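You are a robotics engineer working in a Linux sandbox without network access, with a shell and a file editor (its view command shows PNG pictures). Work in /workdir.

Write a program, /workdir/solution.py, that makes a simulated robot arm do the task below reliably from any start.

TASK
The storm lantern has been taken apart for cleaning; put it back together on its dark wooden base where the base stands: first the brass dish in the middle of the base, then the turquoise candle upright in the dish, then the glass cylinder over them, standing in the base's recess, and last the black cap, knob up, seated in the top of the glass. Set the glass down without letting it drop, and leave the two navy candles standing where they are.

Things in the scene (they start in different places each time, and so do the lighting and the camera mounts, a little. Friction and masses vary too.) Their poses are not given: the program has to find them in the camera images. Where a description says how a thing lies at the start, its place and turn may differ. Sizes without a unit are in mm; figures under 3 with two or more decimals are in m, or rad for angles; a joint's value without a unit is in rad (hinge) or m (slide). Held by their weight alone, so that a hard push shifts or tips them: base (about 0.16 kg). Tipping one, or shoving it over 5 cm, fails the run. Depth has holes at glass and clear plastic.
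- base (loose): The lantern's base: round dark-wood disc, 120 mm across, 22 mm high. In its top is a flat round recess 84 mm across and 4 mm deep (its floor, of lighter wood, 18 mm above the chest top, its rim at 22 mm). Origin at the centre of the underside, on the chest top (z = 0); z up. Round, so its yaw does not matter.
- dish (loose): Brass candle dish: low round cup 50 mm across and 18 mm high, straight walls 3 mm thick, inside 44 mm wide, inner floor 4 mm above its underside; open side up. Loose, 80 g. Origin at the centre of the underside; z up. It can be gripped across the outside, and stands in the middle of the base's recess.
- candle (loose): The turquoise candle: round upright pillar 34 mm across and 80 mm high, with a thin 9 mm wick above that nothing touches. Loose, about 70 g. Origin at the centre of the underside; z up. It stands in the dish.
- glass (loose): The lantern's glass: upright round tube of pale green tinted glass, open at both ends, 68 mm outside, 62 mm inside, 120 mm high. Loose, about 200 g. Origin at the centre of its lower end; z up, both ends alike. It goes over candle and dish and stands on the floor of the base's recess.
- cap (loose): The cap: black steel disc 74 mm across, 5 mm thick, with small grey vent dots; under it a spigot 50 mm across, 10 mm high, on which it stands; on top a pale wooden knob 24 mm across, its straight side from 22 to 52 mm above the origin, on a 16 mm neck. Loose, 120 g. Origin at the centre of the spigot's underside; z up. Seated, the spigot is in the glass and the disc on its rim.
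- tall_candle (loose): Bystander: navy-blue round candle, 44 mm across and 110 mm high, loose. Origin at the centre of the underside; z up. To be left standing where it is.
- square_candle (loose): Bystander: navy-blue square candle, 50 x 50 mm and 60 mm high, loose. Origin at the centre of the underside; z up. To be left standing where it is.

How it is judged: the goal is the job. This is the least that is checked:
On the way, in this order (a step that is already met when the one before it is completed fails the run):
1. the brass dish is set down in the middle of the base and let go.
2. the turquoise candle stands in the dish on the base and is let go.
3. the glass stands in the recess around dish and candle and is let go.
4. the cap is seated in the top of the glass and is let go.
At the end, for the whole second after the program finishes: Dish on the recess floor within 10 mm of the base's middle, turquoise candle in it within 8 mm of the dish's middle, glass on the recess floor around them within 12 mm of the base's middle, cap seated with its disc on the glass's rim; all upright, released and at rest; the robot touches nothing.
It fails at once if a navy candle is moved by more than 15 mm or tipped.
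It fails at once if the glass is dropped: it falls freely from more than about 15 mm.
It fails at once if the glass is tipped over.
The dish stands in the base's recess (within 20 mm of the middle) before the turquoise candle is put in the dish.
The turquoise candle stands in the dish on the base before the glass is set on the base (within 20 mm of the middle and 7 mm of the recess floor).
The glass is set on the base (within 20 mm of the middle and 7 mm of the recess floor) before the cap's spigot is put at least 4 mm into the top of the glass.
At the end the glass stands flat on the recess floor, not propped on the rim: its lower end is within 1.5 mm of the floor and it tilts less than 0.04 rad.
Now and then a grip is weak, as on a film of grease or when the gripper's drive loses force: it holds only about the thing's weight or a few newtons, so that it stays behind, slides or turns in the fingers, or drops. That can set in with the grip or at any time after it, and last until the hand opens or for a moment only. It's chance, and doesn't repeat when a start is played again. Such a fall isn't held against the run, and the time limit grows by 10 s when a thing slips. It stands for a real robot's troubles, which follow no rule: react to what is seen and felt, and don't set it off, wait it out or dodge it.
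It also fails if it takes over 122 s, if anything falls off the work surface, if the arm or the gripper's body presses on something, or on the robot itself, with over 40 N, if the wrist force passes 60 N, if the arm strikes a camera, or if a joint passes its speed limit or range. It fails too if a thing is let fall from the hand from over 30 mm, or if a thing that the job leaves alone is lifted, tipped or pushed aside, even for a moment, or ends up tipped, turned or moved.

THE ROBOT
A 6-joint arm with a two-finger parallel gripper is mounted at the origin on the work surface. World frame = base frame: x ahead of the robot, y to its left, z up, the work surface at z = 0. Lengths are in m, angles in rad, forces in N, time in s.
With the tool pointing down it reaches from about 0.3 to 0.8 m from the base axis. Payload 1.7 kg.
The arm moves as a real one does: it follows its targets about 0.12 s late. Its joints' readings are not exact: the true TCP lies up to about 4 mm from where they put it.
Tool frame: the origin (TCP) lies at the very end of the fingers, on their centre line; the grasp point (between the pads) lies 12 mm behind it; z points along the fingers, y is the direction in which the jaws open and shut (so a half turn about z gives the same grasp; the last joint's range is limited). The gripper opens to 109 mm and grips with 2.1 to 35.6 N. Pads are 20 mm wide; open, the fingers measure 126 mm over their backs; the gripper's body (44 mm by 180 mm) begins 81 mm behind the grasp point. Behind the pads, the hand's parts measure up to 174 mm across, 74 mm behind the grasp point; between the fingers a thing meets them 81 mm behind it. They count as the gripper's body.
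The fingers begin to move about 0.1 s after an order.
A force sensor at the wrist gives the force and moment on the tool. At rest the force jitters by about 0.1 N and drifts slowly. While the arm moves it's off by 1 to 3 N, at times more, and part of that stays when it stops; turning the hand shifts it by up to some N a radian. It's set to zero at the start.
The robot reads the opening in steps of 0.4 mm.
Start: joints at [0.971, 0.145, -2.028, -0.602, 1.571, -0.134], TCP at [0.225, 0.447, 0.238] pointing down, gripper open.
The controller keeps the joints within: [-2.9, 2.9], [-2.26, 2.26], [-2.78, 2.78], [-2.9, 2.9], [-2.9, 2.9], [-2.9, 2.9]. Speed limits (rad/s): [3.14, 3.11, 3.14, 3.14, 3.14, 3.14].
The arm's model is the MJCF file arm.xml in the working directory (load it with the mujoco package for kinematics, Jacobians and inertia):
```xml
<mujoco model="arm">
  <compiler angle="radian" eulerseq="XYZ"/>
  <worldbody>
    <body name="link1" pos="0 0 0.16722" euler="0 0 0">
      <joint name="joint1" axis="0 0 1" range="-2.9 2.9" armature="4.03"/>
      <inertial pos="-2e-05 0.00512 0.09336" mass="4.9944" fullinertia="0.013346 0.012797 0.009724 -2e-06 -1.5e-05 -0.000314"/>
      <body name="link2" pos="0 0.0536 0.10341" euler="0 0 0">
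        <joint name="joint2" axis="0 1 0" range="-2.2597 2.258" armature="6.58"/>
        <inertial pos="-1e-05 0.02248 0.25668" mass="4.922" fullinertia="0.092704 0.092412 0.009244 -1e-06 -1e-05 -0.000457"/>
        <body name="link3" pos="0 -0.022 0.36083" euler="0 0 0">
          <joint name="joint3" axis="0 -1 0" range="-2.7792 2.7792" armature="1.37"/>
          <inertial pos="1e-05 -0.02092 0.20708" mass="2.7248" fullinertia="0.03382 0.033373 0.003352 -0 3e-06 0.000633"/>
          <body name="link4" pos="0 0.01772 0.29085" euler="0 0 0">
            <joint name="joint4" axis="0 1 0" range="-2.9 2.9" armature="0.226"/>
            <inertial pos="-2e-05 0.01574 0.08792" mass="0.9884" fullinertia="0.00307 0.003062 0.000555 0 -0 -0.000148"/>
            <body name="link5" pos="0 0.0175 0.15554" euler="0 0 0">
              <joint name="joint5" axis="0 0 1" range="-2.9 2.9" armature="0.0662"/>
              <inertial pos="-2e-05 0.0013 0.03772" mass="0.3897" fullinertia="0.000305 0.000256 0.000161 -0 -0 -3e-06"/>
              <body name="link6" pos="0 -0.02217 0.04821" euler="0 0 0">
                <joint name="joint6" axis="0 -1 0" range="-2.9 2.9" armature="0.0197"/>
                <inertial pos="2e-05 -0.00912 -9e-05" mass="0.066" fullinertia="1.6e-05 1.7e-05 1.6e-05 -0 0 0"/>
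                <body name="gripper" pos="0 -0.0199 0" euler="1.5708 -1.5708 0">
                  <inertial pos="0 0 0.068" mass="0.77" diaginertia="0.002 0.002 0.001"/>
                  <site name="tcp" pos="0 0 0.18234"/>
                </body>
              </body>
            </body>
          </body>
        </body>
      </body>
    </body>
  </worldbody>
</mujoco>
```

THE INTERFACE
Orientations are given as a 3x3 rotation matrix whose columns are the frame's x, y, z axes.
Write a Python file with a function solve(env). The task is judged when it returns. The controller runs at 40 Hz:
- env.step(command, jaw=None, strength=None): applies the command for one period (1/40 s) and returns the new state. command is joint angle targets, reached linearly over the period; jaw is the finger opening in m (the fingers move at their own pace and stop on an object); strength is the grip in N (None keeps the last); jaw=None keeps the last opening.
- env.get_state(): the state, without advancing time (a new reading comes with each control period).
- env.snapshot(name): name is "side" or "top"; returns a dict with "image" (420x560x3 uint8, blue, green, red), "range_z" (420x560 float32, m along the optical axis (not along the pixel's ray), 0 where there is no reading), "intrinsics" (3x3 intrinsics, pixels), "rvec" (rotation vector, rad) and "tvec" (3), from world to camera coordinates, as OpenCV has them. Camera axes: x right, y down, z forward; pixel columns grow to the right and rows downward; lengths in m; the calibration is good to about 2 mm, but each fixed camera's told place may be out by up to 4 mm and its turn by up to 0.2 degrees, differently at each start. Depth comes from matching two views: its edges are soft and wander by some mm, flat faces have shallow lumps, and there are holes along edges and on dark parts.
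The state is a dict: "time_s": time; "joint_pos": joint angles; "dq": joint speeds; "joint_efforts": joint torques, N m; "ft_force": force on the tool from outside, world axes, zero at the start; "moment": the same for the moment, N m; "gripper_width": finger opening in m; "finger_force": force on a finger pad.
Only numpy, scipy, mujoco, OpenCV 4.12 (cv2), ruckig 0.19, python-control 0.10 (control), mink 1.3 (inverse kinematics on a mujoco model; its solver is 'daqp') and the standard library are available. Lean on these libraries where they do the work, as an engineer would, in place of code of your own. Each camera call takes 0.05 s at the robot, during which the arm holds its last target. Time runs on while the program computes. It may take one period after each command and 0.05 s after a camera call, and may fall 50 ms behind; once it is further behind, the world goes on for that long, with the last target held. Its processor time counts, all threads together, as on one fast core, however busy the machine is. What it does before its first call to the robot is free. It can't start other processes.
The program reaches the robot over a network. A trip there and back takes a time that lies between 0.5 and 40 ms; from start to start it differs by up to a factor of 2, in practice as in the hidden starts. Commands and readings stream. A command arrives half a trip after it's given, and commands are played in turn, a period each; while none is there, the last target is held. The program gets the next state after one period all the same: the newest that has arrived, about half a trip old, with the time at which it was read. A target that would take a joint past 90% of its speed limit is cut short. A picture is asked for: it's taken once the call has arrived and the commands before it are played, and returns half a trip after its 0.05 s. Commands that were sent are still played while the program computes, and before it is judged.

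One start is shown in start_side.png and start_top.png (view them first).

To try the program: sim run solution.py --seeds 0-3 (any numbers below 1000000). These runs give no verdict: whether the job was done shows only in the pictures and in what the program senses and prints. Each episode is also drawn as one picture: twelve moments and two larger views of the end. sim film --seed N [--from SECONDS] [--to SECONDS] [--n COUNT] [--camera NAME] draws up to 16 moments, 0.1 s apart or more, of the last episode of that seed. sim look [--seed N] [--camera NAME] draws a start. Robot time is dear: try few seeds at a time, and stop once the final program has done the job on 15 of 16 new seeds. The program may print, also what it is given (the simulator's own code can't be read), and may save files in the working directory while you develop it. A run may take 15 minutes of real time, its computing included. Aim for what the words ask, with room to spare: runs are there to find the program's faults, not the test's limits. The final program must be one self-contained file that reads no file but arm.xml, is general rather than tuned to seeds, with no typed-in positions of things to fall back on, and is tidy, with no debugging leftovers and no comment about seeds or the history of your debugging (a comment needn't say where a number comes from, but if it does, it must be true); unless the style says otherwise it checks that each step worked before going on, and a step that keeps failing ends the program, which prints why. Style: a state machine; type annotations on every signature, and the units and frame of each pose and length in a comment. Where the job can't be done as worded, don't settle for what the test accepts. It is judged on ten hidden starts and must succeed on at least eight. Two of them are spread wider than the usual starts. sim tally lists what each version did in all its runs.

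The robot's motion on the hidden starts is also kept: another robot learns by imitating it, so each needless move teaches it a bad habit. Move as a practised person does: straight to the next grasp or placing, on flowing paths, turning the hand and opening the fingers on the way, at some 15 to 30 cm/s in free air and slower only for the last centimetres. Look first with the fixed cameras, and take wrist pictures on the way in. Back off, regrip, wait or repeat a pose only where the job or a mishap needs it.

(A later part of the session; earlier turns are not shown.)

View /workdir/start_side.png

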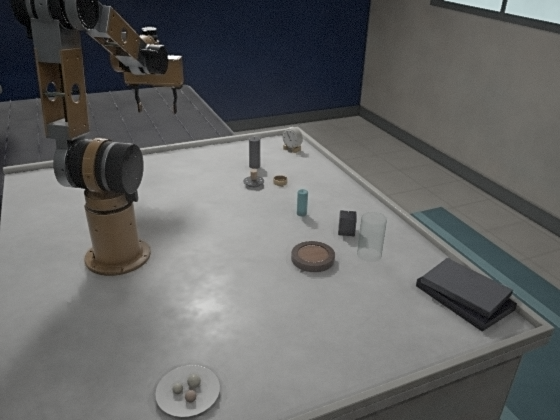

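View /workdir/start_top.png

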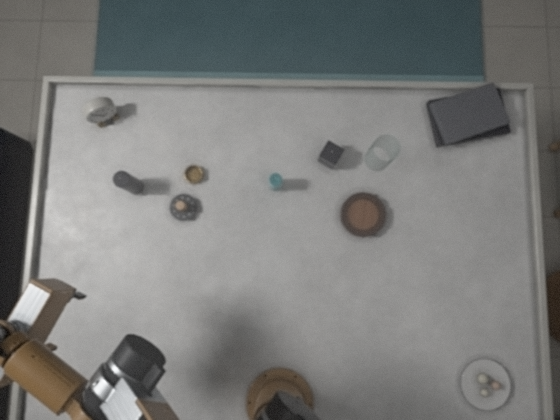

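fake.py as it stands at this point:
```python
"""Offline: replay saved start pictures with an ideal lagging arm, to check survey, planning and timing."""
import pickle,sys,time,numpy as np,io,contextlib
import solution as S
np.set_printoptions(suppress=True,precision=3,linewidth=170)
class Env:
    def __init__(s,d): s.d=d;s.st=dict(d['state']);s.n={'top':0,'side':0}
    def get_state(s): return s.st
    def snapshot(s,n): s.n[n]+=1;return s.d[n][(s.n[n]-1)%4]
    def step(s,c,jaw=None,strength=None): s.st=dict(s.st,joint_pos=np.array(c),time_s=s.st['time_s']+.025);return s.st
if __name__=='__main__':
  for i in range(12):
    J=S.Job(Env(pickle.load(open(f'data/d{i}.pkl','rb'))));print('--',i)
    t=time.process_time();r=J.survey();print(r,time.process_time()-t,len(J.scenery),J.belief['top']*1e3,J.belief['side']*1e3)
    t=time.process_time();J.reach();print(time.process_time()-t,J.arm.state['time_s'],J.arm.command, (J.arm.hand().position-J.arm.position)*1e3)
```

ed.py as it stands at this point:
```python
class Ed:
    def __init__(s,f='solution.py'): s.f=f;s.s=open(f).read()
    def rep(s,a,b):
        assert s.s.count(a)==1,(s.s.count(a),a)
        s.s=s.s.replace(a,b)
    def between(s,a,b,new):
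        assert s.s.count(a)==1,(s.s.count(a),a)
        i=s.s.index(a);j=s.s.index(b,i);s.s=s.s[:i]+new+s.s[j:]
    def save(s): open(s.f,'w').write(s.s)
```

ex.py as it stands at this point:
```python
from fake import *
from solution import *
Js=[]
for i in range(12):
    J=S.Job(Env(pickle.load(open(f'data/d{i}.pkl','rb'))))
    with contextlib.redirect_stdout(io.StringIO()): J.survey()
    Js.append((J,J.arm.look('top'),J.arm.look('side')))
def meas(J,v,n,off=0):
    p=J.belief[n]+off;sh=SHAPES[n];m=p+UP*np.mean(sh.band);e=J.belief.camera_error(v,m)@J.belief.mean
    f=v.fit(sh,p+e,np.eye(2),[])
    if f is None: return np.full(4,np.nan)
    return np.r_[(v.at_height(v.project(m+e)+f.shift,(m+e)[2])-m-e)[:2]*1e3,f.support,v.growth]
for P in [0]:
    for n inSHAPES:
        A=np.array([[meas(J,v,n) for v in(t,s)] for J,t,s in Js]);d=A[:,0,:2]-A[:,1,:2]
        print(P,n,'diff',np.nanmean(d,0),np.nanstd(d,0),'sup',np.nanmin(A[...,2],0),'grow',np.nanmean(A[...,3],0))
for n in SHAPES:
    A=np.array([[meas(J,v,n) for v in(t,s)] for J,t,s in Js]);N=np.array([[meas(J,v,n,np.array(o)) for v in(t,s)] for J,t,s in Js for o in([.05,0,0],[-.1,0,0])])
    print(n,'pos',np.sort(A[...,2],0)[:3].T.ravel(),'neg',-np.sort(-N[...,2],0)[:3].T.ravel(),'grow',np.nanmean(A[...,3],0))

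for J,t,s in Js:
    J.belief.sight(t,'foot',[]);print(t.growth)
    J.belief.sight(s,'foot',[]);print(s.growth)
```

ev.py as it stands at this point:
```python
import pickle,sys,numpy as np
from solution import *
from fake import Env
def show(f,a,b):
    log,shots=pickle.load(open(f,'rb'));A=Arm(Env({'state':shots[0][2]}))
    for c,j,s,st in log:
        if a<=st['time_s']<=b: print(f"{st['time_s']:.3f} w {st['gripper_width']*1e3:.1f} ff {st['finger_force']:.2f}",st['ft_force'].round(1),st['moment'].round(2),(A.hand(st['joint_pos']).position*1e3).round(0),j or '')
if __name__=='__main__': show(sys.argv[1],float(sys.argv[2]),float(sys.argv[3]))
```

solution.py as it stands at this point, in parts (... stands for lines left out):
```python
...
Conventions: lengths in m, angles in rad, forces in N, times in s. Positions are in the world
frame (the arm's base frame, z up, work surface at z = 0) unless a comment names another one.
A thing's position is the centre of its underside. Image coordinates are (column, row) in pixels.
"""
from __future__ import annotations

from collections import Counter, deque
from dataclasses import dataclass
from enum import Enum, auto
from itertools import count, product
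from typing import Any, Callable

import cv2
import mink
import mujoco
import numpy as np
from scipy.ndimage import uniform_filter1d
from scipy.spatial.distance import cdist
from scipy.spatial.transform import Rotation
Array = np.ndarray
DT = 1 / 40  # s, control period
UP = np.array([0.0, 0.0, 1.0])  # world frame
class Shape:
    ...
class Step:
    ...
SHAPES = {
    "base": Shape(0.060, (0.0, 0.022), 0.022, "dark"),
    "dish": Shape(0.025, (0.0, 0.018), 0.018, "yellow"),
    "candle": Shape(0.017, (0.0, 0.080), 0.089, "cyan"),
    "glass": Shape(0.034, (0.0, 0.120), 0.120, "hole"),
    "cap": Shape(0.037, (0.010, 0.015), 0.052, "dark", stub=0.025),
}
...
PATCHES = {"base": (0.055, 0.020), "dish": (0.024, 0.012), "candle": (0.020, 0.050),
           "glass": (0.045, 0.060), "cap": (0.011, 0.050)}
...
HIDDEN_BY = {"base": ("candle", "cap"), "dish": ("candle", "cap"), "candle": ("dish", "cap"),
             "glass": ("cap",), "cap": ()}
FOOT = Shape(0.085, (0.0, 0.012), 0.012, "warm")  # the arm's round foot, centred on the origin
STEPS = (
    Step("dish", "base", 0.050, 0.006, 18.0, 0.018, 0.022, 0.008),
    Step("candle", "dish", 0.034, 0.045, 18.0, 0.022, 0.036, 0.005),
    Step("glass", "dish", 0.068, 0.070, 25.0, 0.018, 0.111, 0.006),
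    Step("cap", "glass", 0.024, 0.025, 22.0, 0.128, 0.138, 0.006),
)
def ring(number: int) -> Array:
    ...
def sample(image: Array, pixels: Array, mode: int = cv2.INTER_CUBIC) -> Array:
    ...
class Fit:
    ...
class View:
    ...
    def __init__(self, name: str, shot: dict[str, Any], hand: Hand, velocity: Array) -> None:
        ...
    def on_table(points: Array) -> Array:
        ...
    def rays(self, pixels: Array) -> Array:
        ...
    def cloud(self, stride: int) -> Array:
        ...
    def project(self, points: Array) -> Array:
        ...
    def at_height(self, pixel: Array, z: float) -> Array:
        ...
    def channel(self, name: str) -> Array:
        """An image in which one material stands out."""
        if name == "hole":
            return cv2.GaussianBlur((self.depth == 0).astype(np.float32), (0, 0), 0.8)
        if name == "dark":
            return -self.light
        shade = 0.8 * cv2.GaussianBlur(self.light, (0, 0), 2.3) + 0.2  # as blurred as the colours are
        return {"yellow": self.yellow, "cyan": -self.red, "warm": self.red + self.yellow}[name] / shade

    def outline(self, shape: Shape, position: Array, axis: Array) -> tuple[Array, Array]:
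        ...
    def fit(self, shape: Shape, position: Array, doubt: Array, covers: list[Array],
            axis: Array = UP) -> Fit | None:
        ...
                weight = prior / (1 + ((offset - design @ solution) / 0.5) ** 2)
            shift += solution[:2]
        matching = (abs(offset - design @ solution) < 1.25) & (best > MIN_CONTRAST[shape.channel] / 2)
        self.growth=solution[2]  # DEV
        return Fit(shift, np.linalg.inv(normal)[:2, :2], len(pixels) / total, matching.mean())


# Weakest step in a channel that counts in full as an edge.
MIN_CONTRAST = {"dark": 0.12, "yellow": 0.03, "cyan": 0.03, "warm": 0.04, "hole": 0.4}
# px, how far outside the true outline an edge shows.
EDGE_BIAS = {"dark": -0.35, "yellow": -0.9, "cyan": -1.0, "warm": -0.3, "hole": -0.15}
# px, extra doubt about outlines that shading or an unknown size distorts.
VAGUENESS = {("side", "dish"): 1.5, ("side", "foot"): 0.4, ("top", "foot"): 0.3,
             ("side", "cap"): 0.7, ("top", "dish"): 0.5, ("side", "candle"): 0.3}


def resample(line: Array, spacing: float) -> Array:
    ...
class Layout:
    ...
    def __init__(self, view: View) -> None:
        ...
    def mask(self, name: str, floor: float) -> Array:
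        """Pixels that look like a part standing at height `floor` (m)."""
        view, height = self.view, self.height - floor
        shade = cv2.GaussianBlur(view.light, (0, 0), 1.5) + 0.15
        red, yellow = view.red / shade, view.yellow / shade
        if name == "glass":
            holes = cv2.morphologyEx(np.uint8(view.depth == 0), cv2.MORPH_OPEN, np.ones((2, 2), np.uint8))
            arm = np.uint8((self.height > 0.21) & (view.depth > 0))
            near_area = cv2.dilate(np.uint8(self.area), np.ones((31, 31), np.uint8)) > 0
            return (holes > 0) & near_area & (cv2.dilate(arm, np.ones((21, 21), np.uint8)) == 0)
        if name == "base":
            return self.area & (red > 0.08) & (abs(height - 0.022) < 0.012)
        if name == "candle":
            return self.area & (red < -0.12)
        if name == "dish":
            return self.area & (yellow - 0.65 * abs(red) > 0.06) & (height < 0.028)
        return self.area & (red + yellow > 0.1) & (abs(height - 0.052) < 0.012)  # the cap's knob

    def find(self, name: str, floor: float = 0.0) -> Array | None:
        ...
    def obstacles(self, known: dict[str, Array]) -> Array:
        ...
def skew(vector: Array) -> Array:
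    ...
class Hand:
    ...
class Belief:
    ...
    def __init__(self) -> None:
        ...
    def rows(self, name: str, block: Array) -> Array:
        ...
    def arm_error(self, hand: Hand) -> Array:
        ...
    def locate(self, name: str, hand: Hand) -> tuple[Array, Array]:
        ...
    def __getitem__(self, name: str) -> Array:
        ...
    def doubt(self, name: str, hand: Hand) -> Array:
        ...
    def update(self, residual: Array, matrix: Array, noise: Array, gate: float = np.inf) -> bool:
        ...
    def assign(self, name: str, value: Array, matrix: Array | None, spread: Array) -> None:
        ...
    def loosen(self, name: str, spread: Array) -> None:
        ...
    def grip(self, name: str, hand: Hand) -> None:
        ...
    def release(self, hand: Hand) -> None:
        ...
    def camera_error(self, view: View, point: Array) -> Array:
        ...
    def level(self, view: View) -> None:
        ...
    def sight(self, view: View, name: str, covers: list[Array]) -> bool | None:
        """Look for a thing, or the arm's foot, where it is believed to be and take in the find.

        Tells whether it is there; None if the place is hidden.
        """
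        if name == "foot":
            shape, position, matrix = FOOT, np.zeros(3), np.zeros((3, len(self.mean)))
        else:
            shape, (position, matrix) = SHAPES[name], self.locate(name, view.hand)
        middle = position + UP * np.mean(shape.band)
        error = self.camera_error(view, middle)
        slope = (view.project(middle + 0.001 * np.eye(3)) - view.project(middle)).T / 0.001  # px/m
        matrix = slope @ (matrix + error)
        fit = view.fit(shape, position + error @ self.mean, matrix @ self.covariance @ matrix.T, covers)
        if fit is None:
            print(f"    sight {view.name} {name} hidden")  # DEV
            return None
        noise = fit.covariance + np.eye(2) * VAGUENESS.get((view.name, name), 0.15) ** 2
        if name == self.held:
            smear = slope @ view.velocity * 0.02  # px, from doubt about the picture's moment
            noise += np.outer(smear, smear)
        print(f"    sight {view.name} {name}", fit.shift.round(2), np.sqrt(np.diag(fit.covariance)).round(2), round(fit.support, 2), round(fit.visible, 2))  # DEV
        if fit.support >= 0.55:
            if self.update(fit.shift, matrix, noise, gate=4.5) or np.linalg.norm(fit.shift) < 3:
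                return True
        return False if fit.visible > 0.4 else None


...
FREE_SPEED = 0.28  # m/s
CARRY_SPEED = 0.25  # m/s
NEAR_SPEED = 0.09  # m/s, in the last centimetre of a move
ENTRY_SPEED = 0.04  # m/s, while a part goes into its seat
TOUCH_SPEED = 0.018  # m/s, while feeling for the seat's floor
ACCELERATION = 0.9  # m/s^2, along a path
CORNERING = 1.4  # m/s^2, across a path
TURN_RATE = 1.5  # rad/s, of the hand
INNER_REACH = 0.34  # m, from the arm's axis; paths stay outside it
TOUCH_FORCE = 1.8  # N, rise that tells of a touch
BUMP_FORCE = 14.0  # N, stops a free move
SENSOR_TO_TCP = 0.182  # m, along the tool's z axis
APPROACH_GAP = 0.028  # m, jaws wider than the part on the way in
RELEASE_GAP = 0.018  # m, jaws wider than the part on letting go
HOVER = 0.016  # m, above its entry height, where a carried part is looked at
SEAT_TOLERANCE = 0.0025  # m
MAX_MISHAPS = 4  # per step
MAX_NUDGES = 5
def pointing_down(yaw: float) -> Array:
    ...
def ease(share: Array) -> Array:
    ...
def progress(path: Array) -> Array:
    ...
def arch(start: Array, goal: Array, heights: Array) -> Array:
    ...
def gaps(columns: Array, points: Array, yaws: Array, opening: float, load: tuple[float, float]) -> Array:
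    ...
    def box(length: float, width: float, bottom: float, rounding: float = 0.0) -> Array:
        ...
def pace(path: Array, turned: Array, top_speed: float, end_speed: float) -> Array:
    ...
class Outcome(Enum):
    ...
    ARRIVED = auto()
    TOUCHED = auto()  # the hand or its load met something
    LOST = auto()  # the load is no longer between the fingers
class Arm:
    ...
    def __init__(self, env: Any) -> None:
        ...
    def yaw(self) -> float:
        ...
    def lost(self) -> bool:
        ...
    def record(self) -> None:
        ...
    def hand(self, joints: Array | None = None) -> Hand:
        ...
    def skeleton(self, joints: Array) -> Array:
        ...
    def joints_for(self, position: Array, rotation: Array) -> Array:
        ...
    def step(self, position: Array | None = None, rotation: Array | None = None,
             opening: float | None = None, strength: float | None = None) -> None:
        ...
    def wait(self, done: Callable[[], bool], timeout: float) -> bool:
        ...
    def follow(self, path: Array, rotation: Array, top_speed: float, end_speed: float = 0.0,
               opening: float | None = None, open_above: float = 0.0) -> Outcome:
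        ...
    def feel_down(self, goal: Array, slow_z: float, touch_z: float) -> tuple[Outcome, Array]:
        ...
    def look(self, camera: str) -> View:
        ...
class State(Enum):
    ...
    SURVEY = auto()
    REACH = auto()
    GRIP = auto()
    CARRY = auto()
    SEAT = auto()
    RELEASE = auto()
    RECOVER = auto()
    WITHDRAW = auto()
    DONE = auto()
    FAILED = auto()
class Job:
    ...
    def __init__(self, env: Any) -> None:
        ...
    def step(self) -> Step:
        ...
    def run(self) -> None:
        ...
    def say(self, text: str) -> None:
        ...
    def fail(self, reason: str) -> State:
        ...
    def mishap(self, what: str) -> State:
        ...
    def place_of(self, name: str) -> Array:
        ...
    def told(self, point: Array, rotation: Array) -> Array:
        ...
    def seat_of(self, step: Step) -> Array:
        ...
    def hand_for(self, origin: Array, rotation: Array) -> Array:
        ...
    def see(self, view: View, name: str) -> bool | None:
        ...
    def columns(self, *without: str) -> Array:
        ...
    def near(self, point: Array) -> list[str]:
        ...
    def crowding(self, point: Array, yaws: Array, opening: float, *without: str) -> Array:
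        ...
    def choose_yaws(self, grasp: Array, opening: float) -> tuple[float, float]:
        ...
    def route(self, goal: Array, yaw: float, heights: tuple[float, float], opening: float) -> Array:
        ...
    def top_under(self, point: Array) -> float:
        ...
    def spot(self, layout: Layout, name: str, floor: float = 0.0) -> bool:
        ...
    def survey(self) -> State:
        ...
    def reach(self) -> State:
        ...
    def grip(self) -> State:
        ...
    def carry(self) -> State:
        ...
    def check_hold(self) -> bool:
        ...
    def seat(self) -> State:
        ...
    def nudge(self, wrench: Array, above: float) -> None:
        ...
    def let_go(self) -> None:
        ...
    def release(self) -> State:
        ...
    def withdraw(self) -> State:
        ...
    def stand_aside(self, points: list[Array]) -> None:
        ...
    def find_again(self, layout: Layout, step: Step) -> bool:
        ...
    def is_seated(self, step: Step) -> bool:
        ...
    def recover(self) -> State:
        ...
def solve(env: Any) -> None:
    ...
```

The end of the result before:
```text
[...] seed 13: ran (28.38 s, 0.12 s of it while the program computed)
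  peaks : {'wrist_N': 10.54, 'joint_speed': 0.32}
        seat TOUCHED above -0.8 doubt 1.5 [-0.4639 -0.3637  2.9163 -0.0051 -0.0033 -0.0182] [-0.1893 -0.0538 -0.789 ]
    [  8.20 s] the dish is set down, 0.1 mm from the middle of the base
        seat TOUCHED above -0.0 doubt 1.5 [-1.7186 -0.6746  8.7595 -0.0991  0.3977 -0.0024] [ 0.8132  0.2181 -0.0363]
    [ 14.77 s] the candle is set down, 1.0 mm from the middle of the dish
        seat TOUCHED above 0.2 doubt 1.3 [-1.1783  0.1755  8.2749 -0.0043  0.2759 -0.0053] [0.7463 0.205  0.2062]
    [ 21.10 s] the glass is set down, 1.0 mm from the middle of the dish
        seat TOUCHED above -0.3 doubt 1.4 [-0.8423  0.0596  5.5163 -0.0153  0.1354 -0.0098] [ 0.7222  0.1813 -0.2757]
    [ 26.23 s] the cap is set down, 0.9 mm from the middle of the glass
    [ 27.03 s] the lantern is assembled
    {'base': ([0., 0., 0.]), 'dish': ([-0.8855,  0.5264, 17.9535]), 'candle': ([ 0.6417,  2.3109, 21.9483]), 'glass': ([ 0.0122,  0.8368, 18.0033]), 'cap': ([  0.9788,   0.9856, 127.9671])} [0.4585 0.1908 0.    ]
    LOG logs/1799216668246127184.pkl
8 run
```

```bash
cd /workdir; cat > v4.py <<'E'
import pickle,glob,numpy as np,cv2,os
from solution import *
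from fake import Env
import io,contextlib
T=[];C=[]
for f in sorted(glob.glob('logs/*'))[1:]:
    log,shots=pickle.load(open(f,'rb'))
    tops=[s for s in shots if s[0]=='top']
    J=Job(Env({'state':shots[0][2],'top':[shots[0][4]]*4,'side':[shots[1][4]]*4}))
    with contextlib.redirect_stdout(io.StringIO()): J.survey()
    k=[s for s in tops[1:] if abs(s[2]['gripper_width']-.062)<.002][0]
    h=J.arm.hand(k[2]['joint_pos']);v=View('top',k[4],h,None);p=J.belief['base']+UP*.018;p=p+J.belief.camera_error(v,p)@J.belief.mean
    C.append((k[4],h,p,J.belief['base']))
    u=v.project(p).round().astype(int)
    c=lambda im:cv2.resize(im[u[1]-26:u[1]+26,u[0]-26:u[0]+26],None,fx=3,fy=3,interpolation=cv2.INTER_NEAREST)
    g=lambda x,k=400,o=80:cv2.cvtColor(c(np.clip(o+k*x,0,255).astype('u1')),8)
    sh=.8*cv2.GaussianBlur(v.light,(0,0),2.3)+.2
    T.append(np.vstack([c(np.clip(k[4]['image']*1.5,0,255).astype('u1')),g(v.yellow/sh),g(v.red/sh),g((v.yellow-.65*v.red)/sh,700),g((v.yellow-v.red)/sh,600,128),g(v.cloud(1)[...,2],5000,0)]))
cv2.imwrite('b.png',np.hstack(T));pickle.dump(C,open('data/dishes.pkl','wb'))
E
python v4.py; grep -A3 "REACH candle" out_6-13.txt | grep "top dish"
```

View /workdir/b.png

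```text
        sight top dish [-2.51 -0.68] [0.47 0.44] 0.44 1.0
        sight top dish [0.14 0.43] [0.32 0.3 ] 0.73 0.98
        sight top dish [ 0.81 -1.55] [0.32 0.31] 0.72 1.0
        sight top dish [0.82 0.41] [0.28 0.27] 0.79 1.0
        sight top dish [ 1.5  -0.44] [0.31 0.32] 0.81 1.0
        sight top dish [ 0.16 -3.  ] [0.35 0.36] 0.48 1.0
        sight top dish [3.94 1.36] [0.35 0.3 ] 0.73 1.0
        sight top dish [1.81 0.19] [0.33 0.31] 0.72 1.0
        sight top dish [ 0.96 -0.68] [0.4  0.34] 0.53 1.0
        sight top dish [-0.43 -1.14] [0.34 0.31] 0.69 1.0
        sight top dish [-0.31  0.3 ] [0.41 0.35] 0.64 1.0
```

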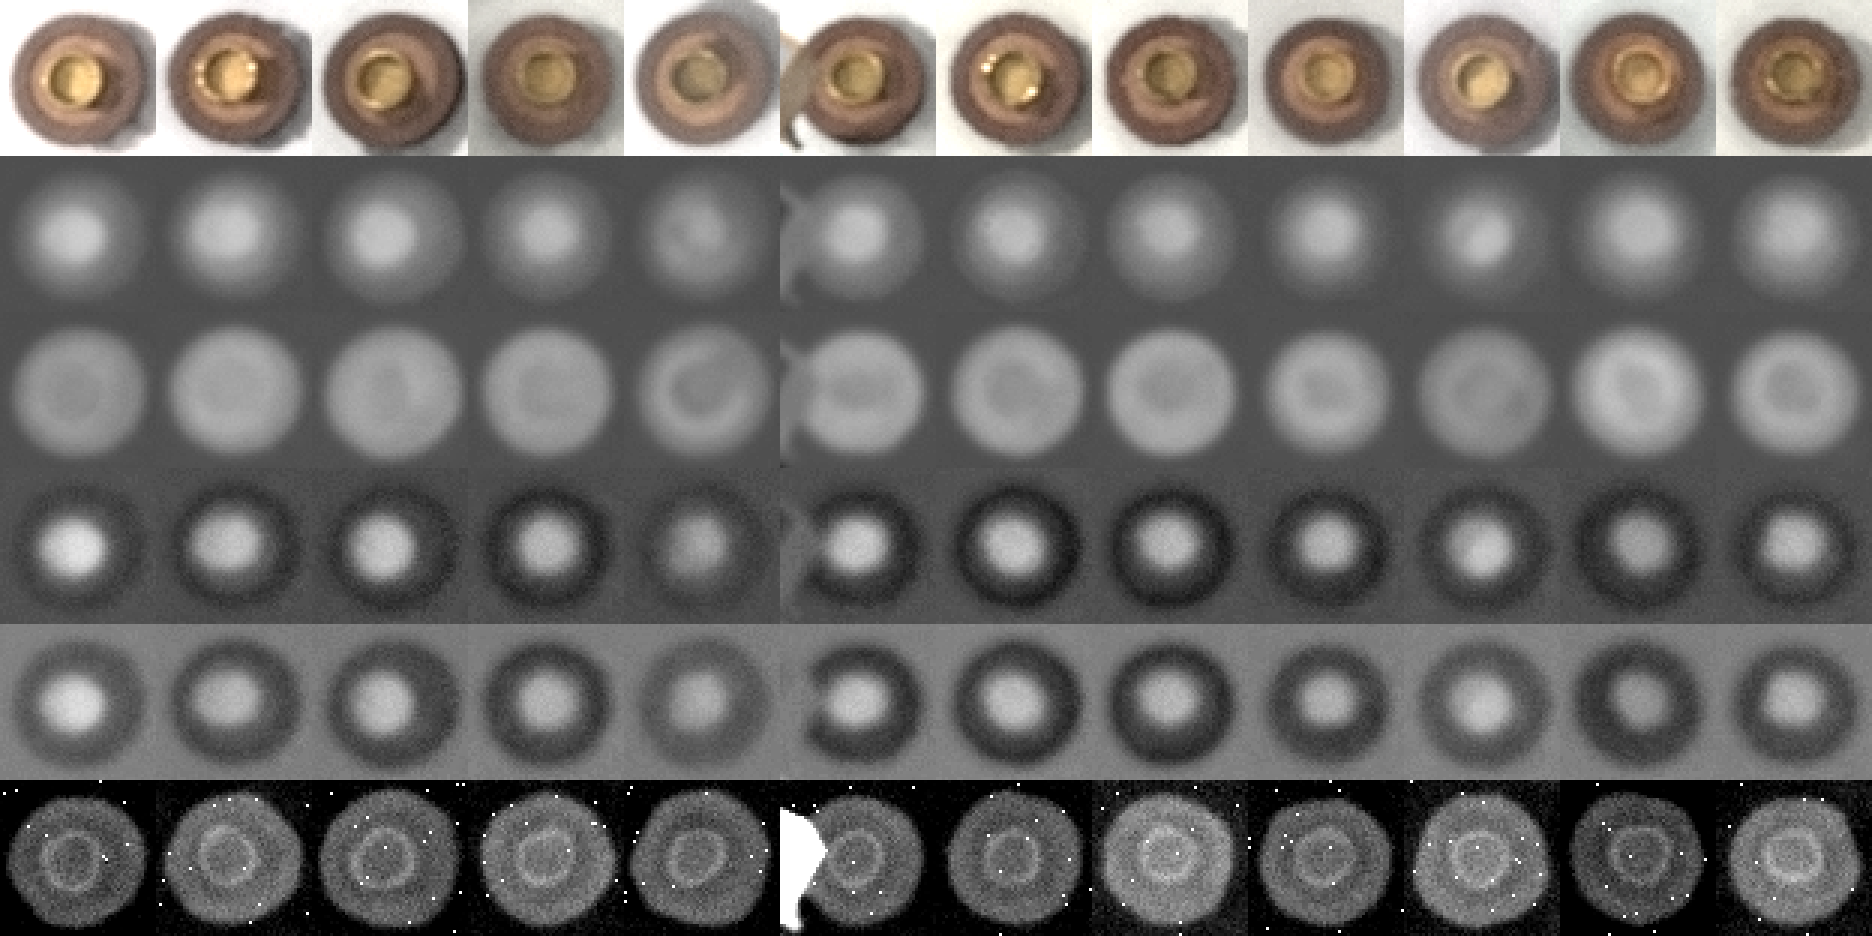

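```bash
cd /workdir; python - <<'E'
from ed import Ed
e=Ed()
e.rep('''        return {"yellow": self.yellow, "cyan": -self.red, "warm": self.red + self.yellow}[name] / shade
''','''        red, yellow = TINTS[name]
        return cv2.GaussianBlur(red * self.red + yellow * self.yellow, (0, 0), 1.0) / shade
''')
e.rep('''# Weakest step''','''# Colour channels, as weights of the red and the yellow tint.
TINTS = {"yellow": (0, 1), "brass": (-1, 1), "cyan": (-1, 0), "warm": (1, 1)}
# Weakest step''')
e.rep('"yellow": 0.03,','"yellow": 0.03, "brass": 0.02,')
e.rep('"yellow": -0.9,','"yellow": -0.9, "brass": -0.5,')
e.rep('''            shape, (position, matrix) = SHAPES[name], self.locate(name, view.hand)
''','''            shape, (position, matrix) = SHAPES[name], self.locate(name, view.hand)
        if name == "dish" and np.linalg.norm((position - self["base"])[:2]) < 0.05:
            shape = replace(shape, channel="brass")  # wood is yellowish too
''')
e.rep("import dataclass","import dataclass, replace")
e.rep("(yellow - 0.65 * abs(red) > 0.06)","(yellow - 0.65 * abs(red) > 0.04)")
e.save()
E
sed -i 's/inSHAPES/in SHAPES/' ex.py; python ex.py | grep -v sight | tr '\n' '@' | sed 's/@-/ -/g; s/@0/ 0/g' | tr '@' '\n'
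cat > ex2.py <<'E'
from solution import *
import pickle
np.set_printoptions(suppress=True,precision=2)
for s,h,p,b in pickle.load(open('data/dishes.pkl','rb')):
    v=View('top',s,h,None);f=v.fit(replace(SHAPES['dish'],channel='brass'),p,np.eye(2),[]);L=Layout(v)
    print(f.shift,round(f.support,2),round(v.growth,2),(L.find('dish',.018)-p)*1e3)
E
python ex2.py; grep -A22 "FALTER 2.60" out_6-13.txt; python ev.py logs/1799216673604249022.pkl 2.5 3.1
```

```text
0 base diff [ 0.362 -0.169] [0.337 0.408] sup [0.837 0.859] grow [-0.007 -0.062] 0 dish diff [ 0.315 -0.519] [0.991 1.716] sup [1. 1.] grow [-0.321 -0.236] 0 candle diff [ 0.023 -1.178] [0.771 1.924] sup [0.979 1.   ] grow [-0.181 -0.307] 0 glass diff [-0.137  0.741] [0.225 0.263] sup [1.   0.81] grow [ 0.01  -0.002] 0 cap diff [ 0.476 -0.318] [0.493 0.519] sup [0.824 0.745] grow [0.056 0.079]
base pos [0.837 0.878 0.879 0.859 0.865 0.868] neg [0.213 0.173 0.17  0.67  0.645 0.612] grow [-0.007 -0.062]
dish pos [1. 1. 1. 1. 1. 1.] neg [0.241 0.224 0.207 0.6   0.561 0.512] grow [-0.321 -0.236]
candle pos [0.979 0.983 1.    1.    1.    1.   ] neg [0.517 0.414 0.226 0.306 0.113 0.094] grow [-0.181 -0.307]
glass pos [1.   1.   1.   0.81 0.98 1.  ] neg [0.13  0.126 0.117 0.194 0.189 0.183] grow [ 0.01  -0.002]
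cap pos [0.824 0.833 0.929 0.745 0.746 0.786] neg [0.482 0.259 0.253 0.529 0.407 0.367] grow [0.056 0.079] -0.06162218829296126 -0.1827663857480203 -0.24341447348793788 -0.7369610861773843 0.023307585570089592 -0.07752479799198972 -0.03475016800971311 -0.23511409289390567 -0.11424883069886063 -0.19419874173861876 0.014649227721110021 -0.35503443052186945 -0.25662874652791096 -0.6359343082277573 -0.15233216720475581 -0.38615047542690234 -0.0657641692987042 -0.17524698112862314 0.2377736943351086 -0.4692937086636046 -0.07818031820943576 -0.32651396985509906 -0.07994571741578985 -0.15565423177728652
[-0.78  0.31] 1.0 0.28 [-1.19  0.02  2.83]
[-1.37 -0.71] 0.89 0.52 [ 0.83  3.38 -1.2 ]
[-1.77  0.41] 0.82 0.16 [-1.39  0.96  1.63]
[0.54 0.34] 0.95 0.34 [-0.69 -0.9  -1.23]
[-1.03 -0.32] 0.92 -0.04 [0.71 1.53 0.46]
[ 0.62 -0.47] 0.8 -0.13 [-0.6  -0.69  0.18]
[0.46 0.47] 0.97 0.18 [-0.62  0.    0.96]
[-0.1  -1.57] 0.93 0.04 [ 2.59  1.12 -2.28]
[0.55 0.03] 0.88 -0.08 [0.01 0.16 0.09]
[-0.25  0.17] 0.98 0.44 [-0.91  0.27 -1.88]
[ 0.1 -0.1] 0.73 -0.08 [0.8  1.98 3.9 ]
[-1.23 -0.87] 0.95 0.21 [ 1.54  2.85 -1.14]
        FALTER 2.60
    [  3.02 s] the dish slipped out of the fingers
    3.02 RECOVER dish
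        sight side dish [-0.69 -0.  ] [0.31 0.26] 1.0 0.95
    3.58 REACH dish
        yaws [-26.6879 -26.6879] 0.0
    4.33 GRIP dish
        grip 0.048678 18.00016811408568 [0.4912 0.1083 1.1922]
        sight side dish [-0.12 -0.07] [0.52 0.26] 1.0 0.7
    4.76 CARRY dish
        sight side dish [-0.07 -0.65] [0.57 0.27] 0.97 0.63
        hold [ 0.0813 -0.0016  7.0082] arm [-0.0344  0.069  -0.057 ] [-0.0077  0.0014 -0.1099]
    7.68 SEAT dish
        seat TOUCHED above 0.1 doubt 1.5 [-1.3546  1.1546  8.3382  0.2279  0.3634 -0.014 ] [ 0.7565 -0.7269  0.1352]
    8.56 RELEASE dish
        sight side dish [ 0.31 -0.55] [0.46 0.25] 0.9 0.81
    [  8.82 s] the dish is set down, 1.1 mm from the middle of the base
    8.82 REACH candle
        yaws [-26.6879 -26.6879] 0.0
        sight top dish [ 0.96 -0.68] [0.4  0.34] 0.53 1.0
    [ 11.14 s] the dish is not where it was put
    11.14 RECOVER candle
        sight top base [0.   0.01] [0.18 0.18] 0.97 1.0
2.525 w 48.7 ff 18.00 [-1.3 -0.5  5.4] [-0.02  0.25  0.03] [444. 246.   7.] 
2.550 w 48.7 ff 18.00 [-1.7 -0.3  5.9] [-0.02  0.27  0.02] [445. 246.   7.] 
2.575 w 48.7 ff 18.00 [-1.5 -0.2  5.9] [-0.02  0.28  0.02] [445. 246.   7.] 
2.600 w 48.7 ff 10.22 [-0.4  0.   0.1] [-0.01 -0.05  0.01] [444. 246.   7.] 
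2.625 w 48.7 ff 6.67 [-0.9  0.  -0.3] [ 0.01 -0.03  0.02] [444. 246.   7.] 
2.650 w 48.7 ff 5.76 [-0.8  0.1 -0.2] [ 0.   -0.03  0.01] [444. 246.   7.] 
2.675 w 48.7 ff 5.48 [-0.7  0.2 -0.6] [-0.01 -0.01  0.02] [444. 246.   7.] 
2.700 w 48.7 ff 5.38 [-0.3  0.4 -0.8] [ 0.01 -0.07  0.01] [444. 246.   8.] 
2.725 w 48.7 ff 5.35 [-0.7  0.5 -1.2] [-0.02 -0.02  0.01] [444. 246.   8.] 
2.750 w 48.7 ff 5.34 [-0.7 -0.1 -1.7] [-0.02 -0.03  0.01] [444. 245.   9.] 
2.775 w 48.7 ff 5.34 [-1.3 -0.5 -2. ] [-0.   -0.    0.01] [444. 245.  11.] 
2.800 w 48.7 ff 5.34 [-0.6  0.2 -2.3] [-0.01 -0.01  0.  ] [444. 245.  13.] 
2.825 w 48.3 ff 5.30 [-0.3  0.2 -1.7] [-0.   -0.02 -0.  ] [444. 246.  17.] 
2.850 w 43.1 ff 0.00 [-0.4  1.5 -1. ] [ 0.04 -0.01 -0.  ] [444. 245.  20.] 
2.875 w 35.1 ff 0.00 [-1.1  1.2 -1.3] [ 0.06 -0.01  0.01] [444. 245.  25.] 
2.900 w 27.5 ff 0.00 [-0.3  0.6 -0.1] [ 0.07 -0.01  0.01] [445. 244.  29.] 
2.925 w 19.6 ff 0.00 [-1.   0.6  0.1] [ 0.04 -0.01  0.  ] [445. 242.  34.] 
2.950 w 12.0 ff 0.00 [-0.9  0.7 -0.8] [ 0.03 -0.01 -0.  ] [445. 240.  38.] 
2.975 w 7.2 ff 0.00 [-1.2  0.5  0.1] [ 0.01 -0.02  0.01] [445. 237.  42.] 
3.000 w 4.0 ff 0.00 [-0.4  0.2  0.3] [-0.01 -0.02  0.01] [446. 234.  46.] 
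3.025 w 2.4 ff 0.00 [-0.5 -0.4 -0.1] [-0.03 -0.03  0.01] [446. 231.  48.] 
3.050 w 1.6 ff 0.00 [-0.1  0.2  0.3] [-0.04 -0.02  0.  ] [446. 229.  51.] 0.068
3.075 w 0.8 ff 0.00 [-0.5 -0.4  1.2] [-0.05  0.   -0.01] [446. 226.  52.] 
3.100 w 0.4 ff 0.00 [-0.2 -0.7  0.3] [-0.07 -0.01  0.01] [446. 224.  53.]
```

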